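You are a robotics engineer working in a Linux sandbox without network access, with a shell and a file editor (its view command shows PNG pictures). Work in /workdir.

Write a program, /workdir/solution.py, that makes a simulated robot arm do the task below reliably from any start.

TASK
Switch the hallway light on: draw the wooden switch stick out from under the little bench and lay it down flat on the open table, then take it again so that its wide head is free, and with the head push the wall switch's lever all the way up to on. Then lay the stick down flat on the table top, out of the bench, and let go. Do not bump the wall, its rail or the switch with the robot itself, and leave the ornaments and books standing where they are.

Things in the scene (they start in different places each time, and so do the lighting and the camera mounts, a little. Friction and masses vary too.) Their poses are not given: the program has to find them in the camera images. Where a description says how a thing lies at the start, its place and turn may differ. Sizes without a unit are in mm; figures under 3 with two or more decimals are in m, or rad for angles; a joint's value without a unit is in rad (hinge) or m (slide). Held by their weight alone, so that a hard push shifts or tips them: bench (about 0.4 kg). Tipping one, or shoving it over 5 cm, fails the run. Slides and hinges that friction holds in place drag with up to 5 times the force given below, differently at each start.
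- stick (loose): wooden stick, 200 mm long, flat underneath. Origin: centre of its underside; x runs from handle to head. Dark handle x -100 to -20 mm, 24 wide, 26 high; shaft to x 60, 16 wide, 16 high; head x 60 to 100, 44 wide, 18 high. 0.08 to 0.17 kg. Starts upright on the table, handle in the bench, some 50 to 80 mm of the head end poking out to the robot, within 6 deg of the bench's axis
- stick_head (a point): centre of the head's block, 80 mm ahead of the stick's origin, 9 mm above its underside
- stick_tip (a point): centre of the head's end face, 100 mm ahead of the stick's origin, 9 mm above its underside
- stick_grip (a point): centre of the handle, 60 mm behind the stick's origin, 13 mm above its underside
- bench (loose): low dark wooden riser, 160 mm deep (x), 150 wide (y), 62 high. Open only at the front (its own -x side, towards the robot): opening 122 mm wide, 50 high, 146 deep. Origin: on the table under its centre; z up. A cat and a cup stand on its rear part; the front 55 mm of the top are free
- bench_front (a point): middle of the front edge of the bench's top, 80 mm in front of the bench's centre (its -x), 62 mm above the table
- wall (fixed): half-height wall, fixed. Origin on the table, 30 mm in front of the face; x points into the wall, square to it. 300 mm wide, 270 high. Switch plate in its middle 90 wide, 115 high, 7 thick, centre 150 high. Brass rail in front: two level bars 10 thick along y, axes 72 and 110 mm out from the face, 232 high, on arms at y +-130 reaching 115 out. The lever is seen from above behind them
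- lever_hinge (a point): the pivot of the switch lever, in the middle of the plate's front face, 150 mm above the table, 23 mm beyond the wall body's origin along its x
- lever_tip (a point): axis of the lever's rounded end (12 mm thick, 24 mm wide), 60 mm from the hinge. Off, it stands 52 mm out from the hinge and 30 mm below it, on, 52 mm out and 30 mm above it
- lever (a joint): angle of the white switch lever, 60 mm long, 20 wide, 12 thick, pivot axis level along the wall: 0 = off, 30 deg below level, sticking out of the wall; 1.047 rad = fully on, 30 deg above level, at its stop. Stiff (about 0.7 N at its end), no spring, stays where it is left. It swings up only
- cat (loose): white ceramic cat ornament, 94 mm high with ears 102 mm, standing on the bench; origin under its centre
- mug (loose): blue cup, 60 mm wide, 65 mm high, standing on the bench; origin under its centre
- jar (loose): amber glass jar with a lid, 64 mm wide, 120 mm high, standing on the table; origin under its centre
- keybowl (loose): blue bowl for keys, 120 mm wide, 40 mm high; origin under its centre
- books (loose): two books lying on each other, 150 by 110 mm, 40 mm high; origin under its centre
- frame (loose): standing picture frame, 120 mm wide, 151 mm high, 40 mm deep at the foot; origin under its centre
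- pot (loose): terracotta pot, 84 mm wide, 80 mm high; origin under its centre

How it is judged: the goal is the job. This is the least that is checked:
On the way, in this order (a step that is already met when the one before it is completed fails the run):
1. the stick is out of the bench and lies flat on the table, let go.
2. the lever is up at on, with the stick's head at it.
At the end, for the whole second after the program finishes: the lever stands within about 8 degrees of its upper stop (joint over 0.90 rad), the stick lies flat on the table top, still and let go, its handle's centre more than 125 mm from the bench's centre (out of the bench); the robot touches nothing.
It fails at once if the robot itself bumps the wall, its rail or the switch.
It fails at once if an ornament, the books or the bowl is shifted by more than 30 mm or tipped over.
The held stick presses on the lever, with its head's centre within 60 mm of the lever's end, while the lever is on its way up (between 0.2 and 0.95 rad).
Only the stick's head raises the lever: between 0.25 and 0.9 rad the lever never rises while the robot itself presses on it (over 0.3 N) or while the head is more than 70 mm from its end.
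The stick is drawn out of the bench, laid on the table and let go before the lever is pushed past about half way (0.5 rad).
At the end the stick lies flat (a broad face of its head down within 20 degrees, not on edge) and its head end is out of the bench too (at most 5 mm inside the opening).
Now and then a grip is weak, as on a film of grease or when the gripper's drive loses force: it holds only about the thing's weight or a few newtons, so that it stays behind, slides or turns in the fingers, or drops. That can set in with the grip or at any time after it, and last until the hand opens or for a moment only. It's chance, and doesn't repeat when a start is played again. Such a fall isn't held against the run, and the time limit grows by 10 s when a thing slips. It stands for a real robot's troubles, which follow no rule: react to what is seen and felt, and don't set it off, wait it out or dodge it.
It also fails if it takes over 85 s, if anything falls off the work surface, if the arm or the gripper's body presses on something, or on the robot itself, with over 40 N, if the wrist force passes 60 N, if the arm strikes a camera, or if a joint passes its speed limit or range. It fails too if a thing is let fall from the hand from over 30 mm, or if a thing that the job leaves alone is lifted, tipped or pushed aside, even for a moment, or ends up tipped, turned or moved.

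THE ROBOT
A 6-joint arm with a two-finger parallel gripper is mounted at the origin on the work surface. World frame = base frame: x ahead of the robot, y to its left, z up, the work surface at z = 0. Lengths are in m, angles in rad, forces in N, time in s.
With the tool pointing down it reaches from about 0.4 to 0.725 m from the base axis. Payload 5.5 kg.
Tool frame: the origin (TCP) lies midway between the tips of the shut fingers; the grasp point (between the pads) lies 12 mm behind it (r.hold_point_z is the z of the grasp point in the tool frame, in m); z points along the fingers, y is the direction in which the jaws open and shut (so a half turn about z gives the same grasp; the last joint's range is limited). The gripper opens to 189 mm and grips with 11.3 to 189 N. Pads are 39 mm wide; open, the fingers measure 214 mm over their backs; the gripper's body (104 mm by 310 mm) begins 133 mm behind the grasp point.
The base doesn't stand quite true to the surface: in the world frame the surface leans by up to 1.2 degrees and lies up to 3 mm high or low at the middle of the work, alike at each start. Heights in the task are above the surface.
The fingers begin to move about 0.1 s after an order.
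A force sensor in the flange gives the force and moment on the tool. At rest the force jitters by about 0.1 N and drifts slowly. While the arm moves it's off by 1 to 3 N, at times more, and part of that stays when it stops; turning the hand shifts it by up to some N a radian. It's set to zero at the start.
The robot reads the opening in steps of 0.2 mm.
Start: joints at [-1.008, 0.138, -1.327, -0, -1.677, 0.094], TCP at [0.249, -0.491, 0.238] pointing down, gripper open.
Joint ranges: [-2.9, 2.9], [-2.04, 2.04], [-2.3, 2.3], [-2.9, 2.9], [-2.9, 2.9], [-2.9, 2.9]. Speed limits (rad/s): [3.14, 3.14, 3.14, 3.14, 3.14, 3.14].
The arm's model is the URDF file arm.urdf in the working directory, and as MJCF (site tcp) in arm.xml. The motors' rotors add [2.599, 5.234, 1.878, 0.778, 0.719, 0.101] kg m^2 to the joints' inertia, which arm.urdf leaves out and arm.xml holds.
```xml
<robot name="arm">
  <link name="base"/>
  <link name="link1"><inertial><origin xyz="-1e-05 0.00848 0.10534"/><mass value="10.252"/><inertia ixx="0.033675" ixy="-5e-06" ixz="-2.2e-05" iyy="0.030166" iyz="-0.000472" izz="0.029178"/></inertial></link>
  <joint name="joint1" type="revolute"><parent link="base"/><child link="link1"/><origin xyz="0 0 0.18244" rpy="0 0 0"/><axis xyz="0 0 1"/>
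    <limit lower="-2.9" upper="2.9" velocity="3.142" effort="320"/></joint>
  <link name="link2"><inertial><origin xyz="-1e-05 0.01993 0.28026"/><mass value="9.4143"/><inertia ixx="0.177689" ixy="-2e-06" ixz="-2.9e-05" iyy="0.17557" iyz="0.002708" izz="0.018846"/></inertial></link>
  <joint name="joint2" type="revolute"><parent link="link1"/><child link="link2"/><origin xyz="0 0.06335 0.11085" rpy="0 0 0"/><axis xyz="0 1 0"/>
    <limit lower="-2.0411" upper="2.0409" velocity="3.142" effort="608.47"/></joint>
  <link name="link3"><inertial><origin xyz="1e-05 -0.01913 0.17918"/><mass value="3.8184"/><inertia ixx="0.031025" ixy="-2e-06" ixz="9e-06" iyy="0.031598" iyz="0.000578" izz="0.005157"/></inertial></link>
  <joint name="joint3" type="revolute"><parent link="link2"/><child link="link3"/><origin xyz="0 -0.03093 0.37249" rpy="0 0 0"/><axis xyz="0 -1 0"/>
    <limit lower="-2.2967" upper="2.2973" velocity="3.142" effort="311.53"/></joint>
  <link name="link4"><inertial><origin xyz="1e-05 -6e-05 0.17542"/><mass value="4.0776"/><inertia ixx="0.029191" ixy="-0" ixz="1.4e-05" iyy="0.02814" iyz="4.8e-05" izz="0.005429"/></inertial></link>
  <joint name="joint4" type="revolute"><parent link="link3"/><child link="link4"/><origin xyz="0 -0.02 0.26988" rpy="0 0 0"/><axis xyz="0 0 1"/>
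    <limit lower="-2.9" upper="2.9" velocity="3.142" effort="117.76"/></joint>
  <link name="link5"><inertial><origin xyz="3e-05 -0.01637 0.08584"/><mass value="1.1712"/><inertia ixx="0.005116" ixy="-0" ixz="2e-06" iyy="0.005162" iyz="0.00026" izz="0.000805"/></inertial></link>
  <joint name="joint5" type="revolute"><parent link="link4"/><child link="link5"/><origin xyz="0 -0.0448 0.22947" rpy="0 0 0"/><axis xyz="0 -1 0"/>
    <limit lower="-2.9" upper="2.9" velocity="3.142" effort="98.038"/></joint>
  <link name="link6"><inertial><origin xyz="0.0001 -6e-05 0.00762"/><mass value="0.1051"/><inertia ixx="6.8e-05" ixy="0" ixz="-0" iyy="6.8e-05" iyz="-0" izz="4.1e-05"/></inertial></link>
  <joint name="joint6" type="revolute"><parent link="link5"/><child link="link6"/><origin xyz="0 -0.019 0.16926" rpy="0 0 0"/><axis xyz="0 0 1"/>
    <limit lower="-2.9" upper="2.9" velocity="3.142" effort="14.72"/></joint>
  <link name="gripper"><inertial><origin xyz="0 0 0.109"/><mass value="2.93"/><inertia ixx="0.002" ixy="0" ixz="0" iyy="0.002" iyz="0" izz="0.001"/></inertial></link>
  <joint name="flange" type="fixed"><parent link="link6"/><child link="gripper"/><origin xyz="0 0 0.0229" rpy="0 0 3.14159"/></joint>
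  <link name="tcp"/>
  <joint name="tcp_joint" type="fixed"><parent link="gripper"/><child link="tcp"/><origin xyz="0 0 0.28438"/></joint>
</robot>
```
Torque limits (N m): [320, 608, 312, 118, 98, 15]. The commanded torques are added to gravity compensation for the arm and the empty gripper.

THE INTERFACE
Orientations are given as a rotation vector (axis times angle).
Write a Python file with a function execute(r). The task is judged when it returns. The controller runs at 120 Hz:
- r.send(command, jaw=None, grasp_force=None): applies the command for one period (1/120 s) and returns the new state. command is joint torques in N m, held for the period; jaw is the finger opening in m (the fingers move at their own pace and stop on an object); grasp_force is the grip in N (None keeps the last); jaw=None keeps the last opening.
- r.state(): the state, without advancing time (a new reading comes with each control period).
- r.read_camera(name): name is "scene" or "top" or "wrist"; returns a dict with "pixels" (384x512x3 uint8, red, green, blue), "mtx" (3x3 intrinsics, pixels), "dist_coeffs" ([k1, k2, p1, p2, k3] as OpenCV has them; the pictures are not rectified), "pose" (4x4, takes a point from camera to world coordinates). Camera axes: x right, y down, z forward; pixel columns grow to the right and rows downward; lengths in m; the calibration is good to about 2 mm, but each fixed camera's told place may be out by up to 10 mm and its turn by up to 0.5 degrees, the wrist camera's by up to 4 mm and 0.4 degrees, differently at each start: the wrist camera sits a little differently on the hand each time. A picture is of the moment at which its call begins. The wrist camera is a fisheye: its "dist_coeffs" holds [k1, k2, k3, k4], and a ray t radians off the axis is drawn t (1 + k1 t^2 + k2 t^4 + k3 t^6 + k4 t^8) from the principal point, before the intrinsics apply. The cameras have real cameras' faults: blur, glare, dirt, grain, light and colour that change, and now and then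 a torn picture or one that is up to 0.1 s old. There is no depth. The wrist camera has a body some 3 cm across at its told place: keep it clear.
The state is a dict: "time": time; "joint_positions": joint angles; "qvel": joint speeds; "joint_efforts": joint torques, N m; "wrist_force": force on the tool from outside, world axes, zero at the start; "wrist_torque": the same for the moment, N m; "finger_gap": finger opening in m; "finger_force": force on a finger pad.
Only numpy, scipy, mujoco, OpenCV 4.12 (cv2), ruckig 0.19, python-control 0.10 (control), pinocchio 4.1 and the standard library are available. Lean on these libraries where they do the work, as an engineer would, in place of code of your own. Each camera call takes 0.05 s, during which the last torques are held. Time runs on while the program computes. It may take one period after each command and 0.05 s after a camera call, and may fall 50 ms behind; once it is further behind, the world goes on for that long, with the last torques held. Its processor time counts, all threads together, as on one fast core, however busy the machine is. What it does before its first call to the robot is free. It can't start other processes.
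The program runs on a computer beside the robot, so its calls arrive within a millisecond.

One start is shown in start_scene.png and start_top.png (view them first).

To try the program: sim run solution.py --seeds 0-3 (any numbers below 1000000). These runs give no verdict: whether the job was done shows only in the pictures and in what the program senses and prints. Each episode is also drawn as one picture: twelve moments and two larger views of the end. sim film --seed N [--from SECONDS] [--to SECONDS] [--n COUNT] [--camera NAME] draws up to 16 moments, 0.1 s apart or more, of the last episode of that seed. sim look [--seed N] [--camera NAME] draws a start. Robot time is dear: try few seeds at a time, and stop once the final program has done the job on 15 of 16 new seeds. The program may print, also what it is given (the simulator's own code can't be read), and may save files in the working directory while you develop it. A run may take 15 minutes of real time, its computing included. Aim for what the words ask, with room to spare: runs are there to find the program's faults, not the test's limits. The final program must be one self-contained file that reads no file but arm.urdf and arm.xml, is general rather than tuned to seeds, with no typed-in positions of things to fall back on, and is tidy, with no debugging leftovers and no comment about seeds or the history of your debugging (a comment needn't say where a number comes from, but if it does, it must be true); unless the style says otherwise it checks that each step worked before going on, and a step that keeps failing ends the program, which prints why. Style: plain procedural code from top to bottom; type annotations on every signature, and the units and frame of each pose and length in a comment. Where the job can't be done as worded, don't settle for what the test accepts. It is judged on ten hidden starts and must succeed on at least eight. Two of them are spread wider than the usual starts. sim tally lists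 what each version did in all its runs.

```bash
cd /workdir; ls -la; cat arm.xml; sim --help; nproc; python3 --version
```

View /workdir/start_scene.png

View /workdir/start_top.png

```text
total 524
drwxr-xr-x  3 agent agent   4096 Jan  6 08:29 .
drwxr-xr-x 23 root  root    4096 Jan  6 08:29 ..
-rw-r--r--  1 agent agent   3053 Jan  1  1970 arm.urdf
-rw-r--r--  1 agent agent   2090 Jan  1  1970 arm.xml
drwxr-xr-x  2 agent agent   4096 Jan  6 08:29 pics
-rw-r--r--  1 agent agent 275343 Jan  1  1970 start_scene.png
-rw-r--r--  1 agent agent 234801 Jan  1  1970 start_top.png
<mujoco model="arm">
  <compiler angle="radian" eulerseq="XYZ"/>
  <worldbody>
    <body name="link1" pos="0 0 0.18244" euler="0 0 0">
      <joint name="joint1" axis="0 0 1" range="-2.9 2.9" armature="2.6"/>
      <inertial pos="-1e-05 0.00848 0.10534" mass="10.252" fullinertia="0.033675 0.030166 0.029178 -5e-06 -2.2e-05 -0.000472"/>
      <body name="link2" pos="0 0.06335 0.11085" euler="0 0 0">
        <joint name="joint2" axis="0 1 0" range="-2.0411 2.0409" armature="5.23"/>
        <inertial pos="-1e-05 0.01993 0.28026" mass="9.4143" fullinertia="0.177689 0.17557 0.018846 -2e-06 -2.9e-05 0.002708"/>
        <body name="link3" pos="0 -0.03093 0.37249" euler="0 0 0">
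          <joint name="joint3" axis="0 -1 0" range="-2.2967 2.2973" armature="1.88"/>
          <inertial pos="1e-05 -0.01913 0.17918" mass="3.8184" fullinertia="0.031025 0.031598 0.005157 -2e-06 9e-06 0.000578"/>
          <body name="link4" pos="0 -0.02 0.26988" euler="0 0 0">
            <joint name="joint4" axis="0 0 1" range="-2.9 2.9" armature="0.778"/>
            <inertial pos="1e-05 -6e-05 0.17542" mass="4.0776" fullinertia="0.029191 0.02814 0.005429 -0 1.4e-05 4.8e-05"/>
            <body name="link5" pos="0 -0.0448 0.22947" euler="0 0 0">
              <joint name="joint5" axis="0 -1 0" range="-2.9 2.9" armature="0.719"/>
              <inertial pos="3e-05 -0.01637 0.08584" mass="1.1712" fullinertia="0.005116 0.005162 0.000805 -0 2e-06 0.00026"/>
              <body name="link6" pos="0 -0.019 0.16926" euler="0 0 0">
                <joint name="joint6" axis="0 0 1" range="-2.9 2.9" armature="0.101"/>
                <inertial pos="0.0001 -6e-05 0.00762" mass="0.1051" fullinertia="6.8e-05 6.8e-05 4.1e-05 0 -0 -0"/>
                <body name="gripper" pos="0 0 0.0229" euler="0 0 3.14159">
                  <inertial pos="0 0 0.109" mass="2.93" diaginertia="0.002 0.002 0.001"/>
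                  <site name="tcp" pos="0 0 0.28438"/>
                </body>
              </body>
            </body>
          </body>
        </body>
      </body>
    </body>
  </worldbody>
</mujoco>usage: sim [-h] {run,look,film,tally} ...

positional arguments:
  {run,look,film,tally}

options:
  -h, --help            show this help message and exit
4
Python 3.13.15
```

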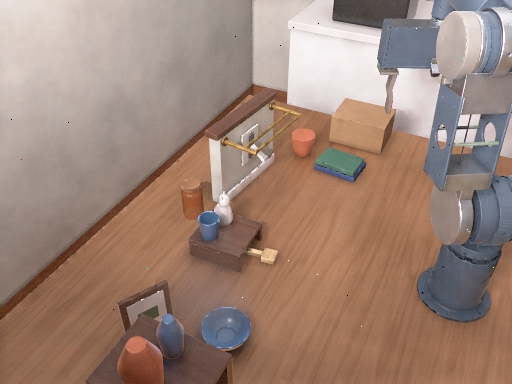

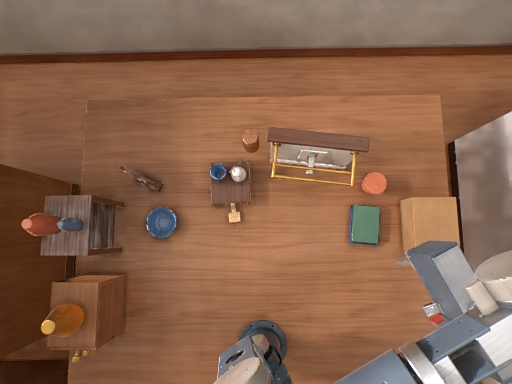

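```bash
cd /workdir; sim run -h; sim look -h; sim film -h; sim tally -h; for s in 0 1 2 3 4 5; do sim look --seed $s; done; ls pics
```

```text
usage: sim run [-h] [--seeds SEEDS] [--film] program

positional arguments:
  program

options:
  -h, --help     show this help message and exit
  --seeds SEEDS
  --film
usage: sim look [-h] [--seed SEED] [--camera CAMERA]

options:
  -h, --help       show this help message and exit
  --seed SEED
  --camera CAMERA
usage: sim film [-h] [--seed SEED] [--from START] [--to STOP] [--n N]
                [--camera CAMERA]

options:
  -h, --help       show this help message and exit
  --seed SEED
  --from START
  --to STOP
  --n N
  --camera CAMERA
usage: sim tally [-h] [program]

positional arguments:
  program

options:
  -h, --help  show this help message and exit
picture: /workdir/pics/look_1.png
picture: /workdir/pics/look_2.png
picture: /workdir/pics/look_3.png
picture: /workdir/pics/look_4.png
picture: /workdir/pics/look_5.png
picture: /workdir/pics/look_6.png
look_1.png
look_2.png
look_3.png
look_4.png
look_5.png
look_6.png
```

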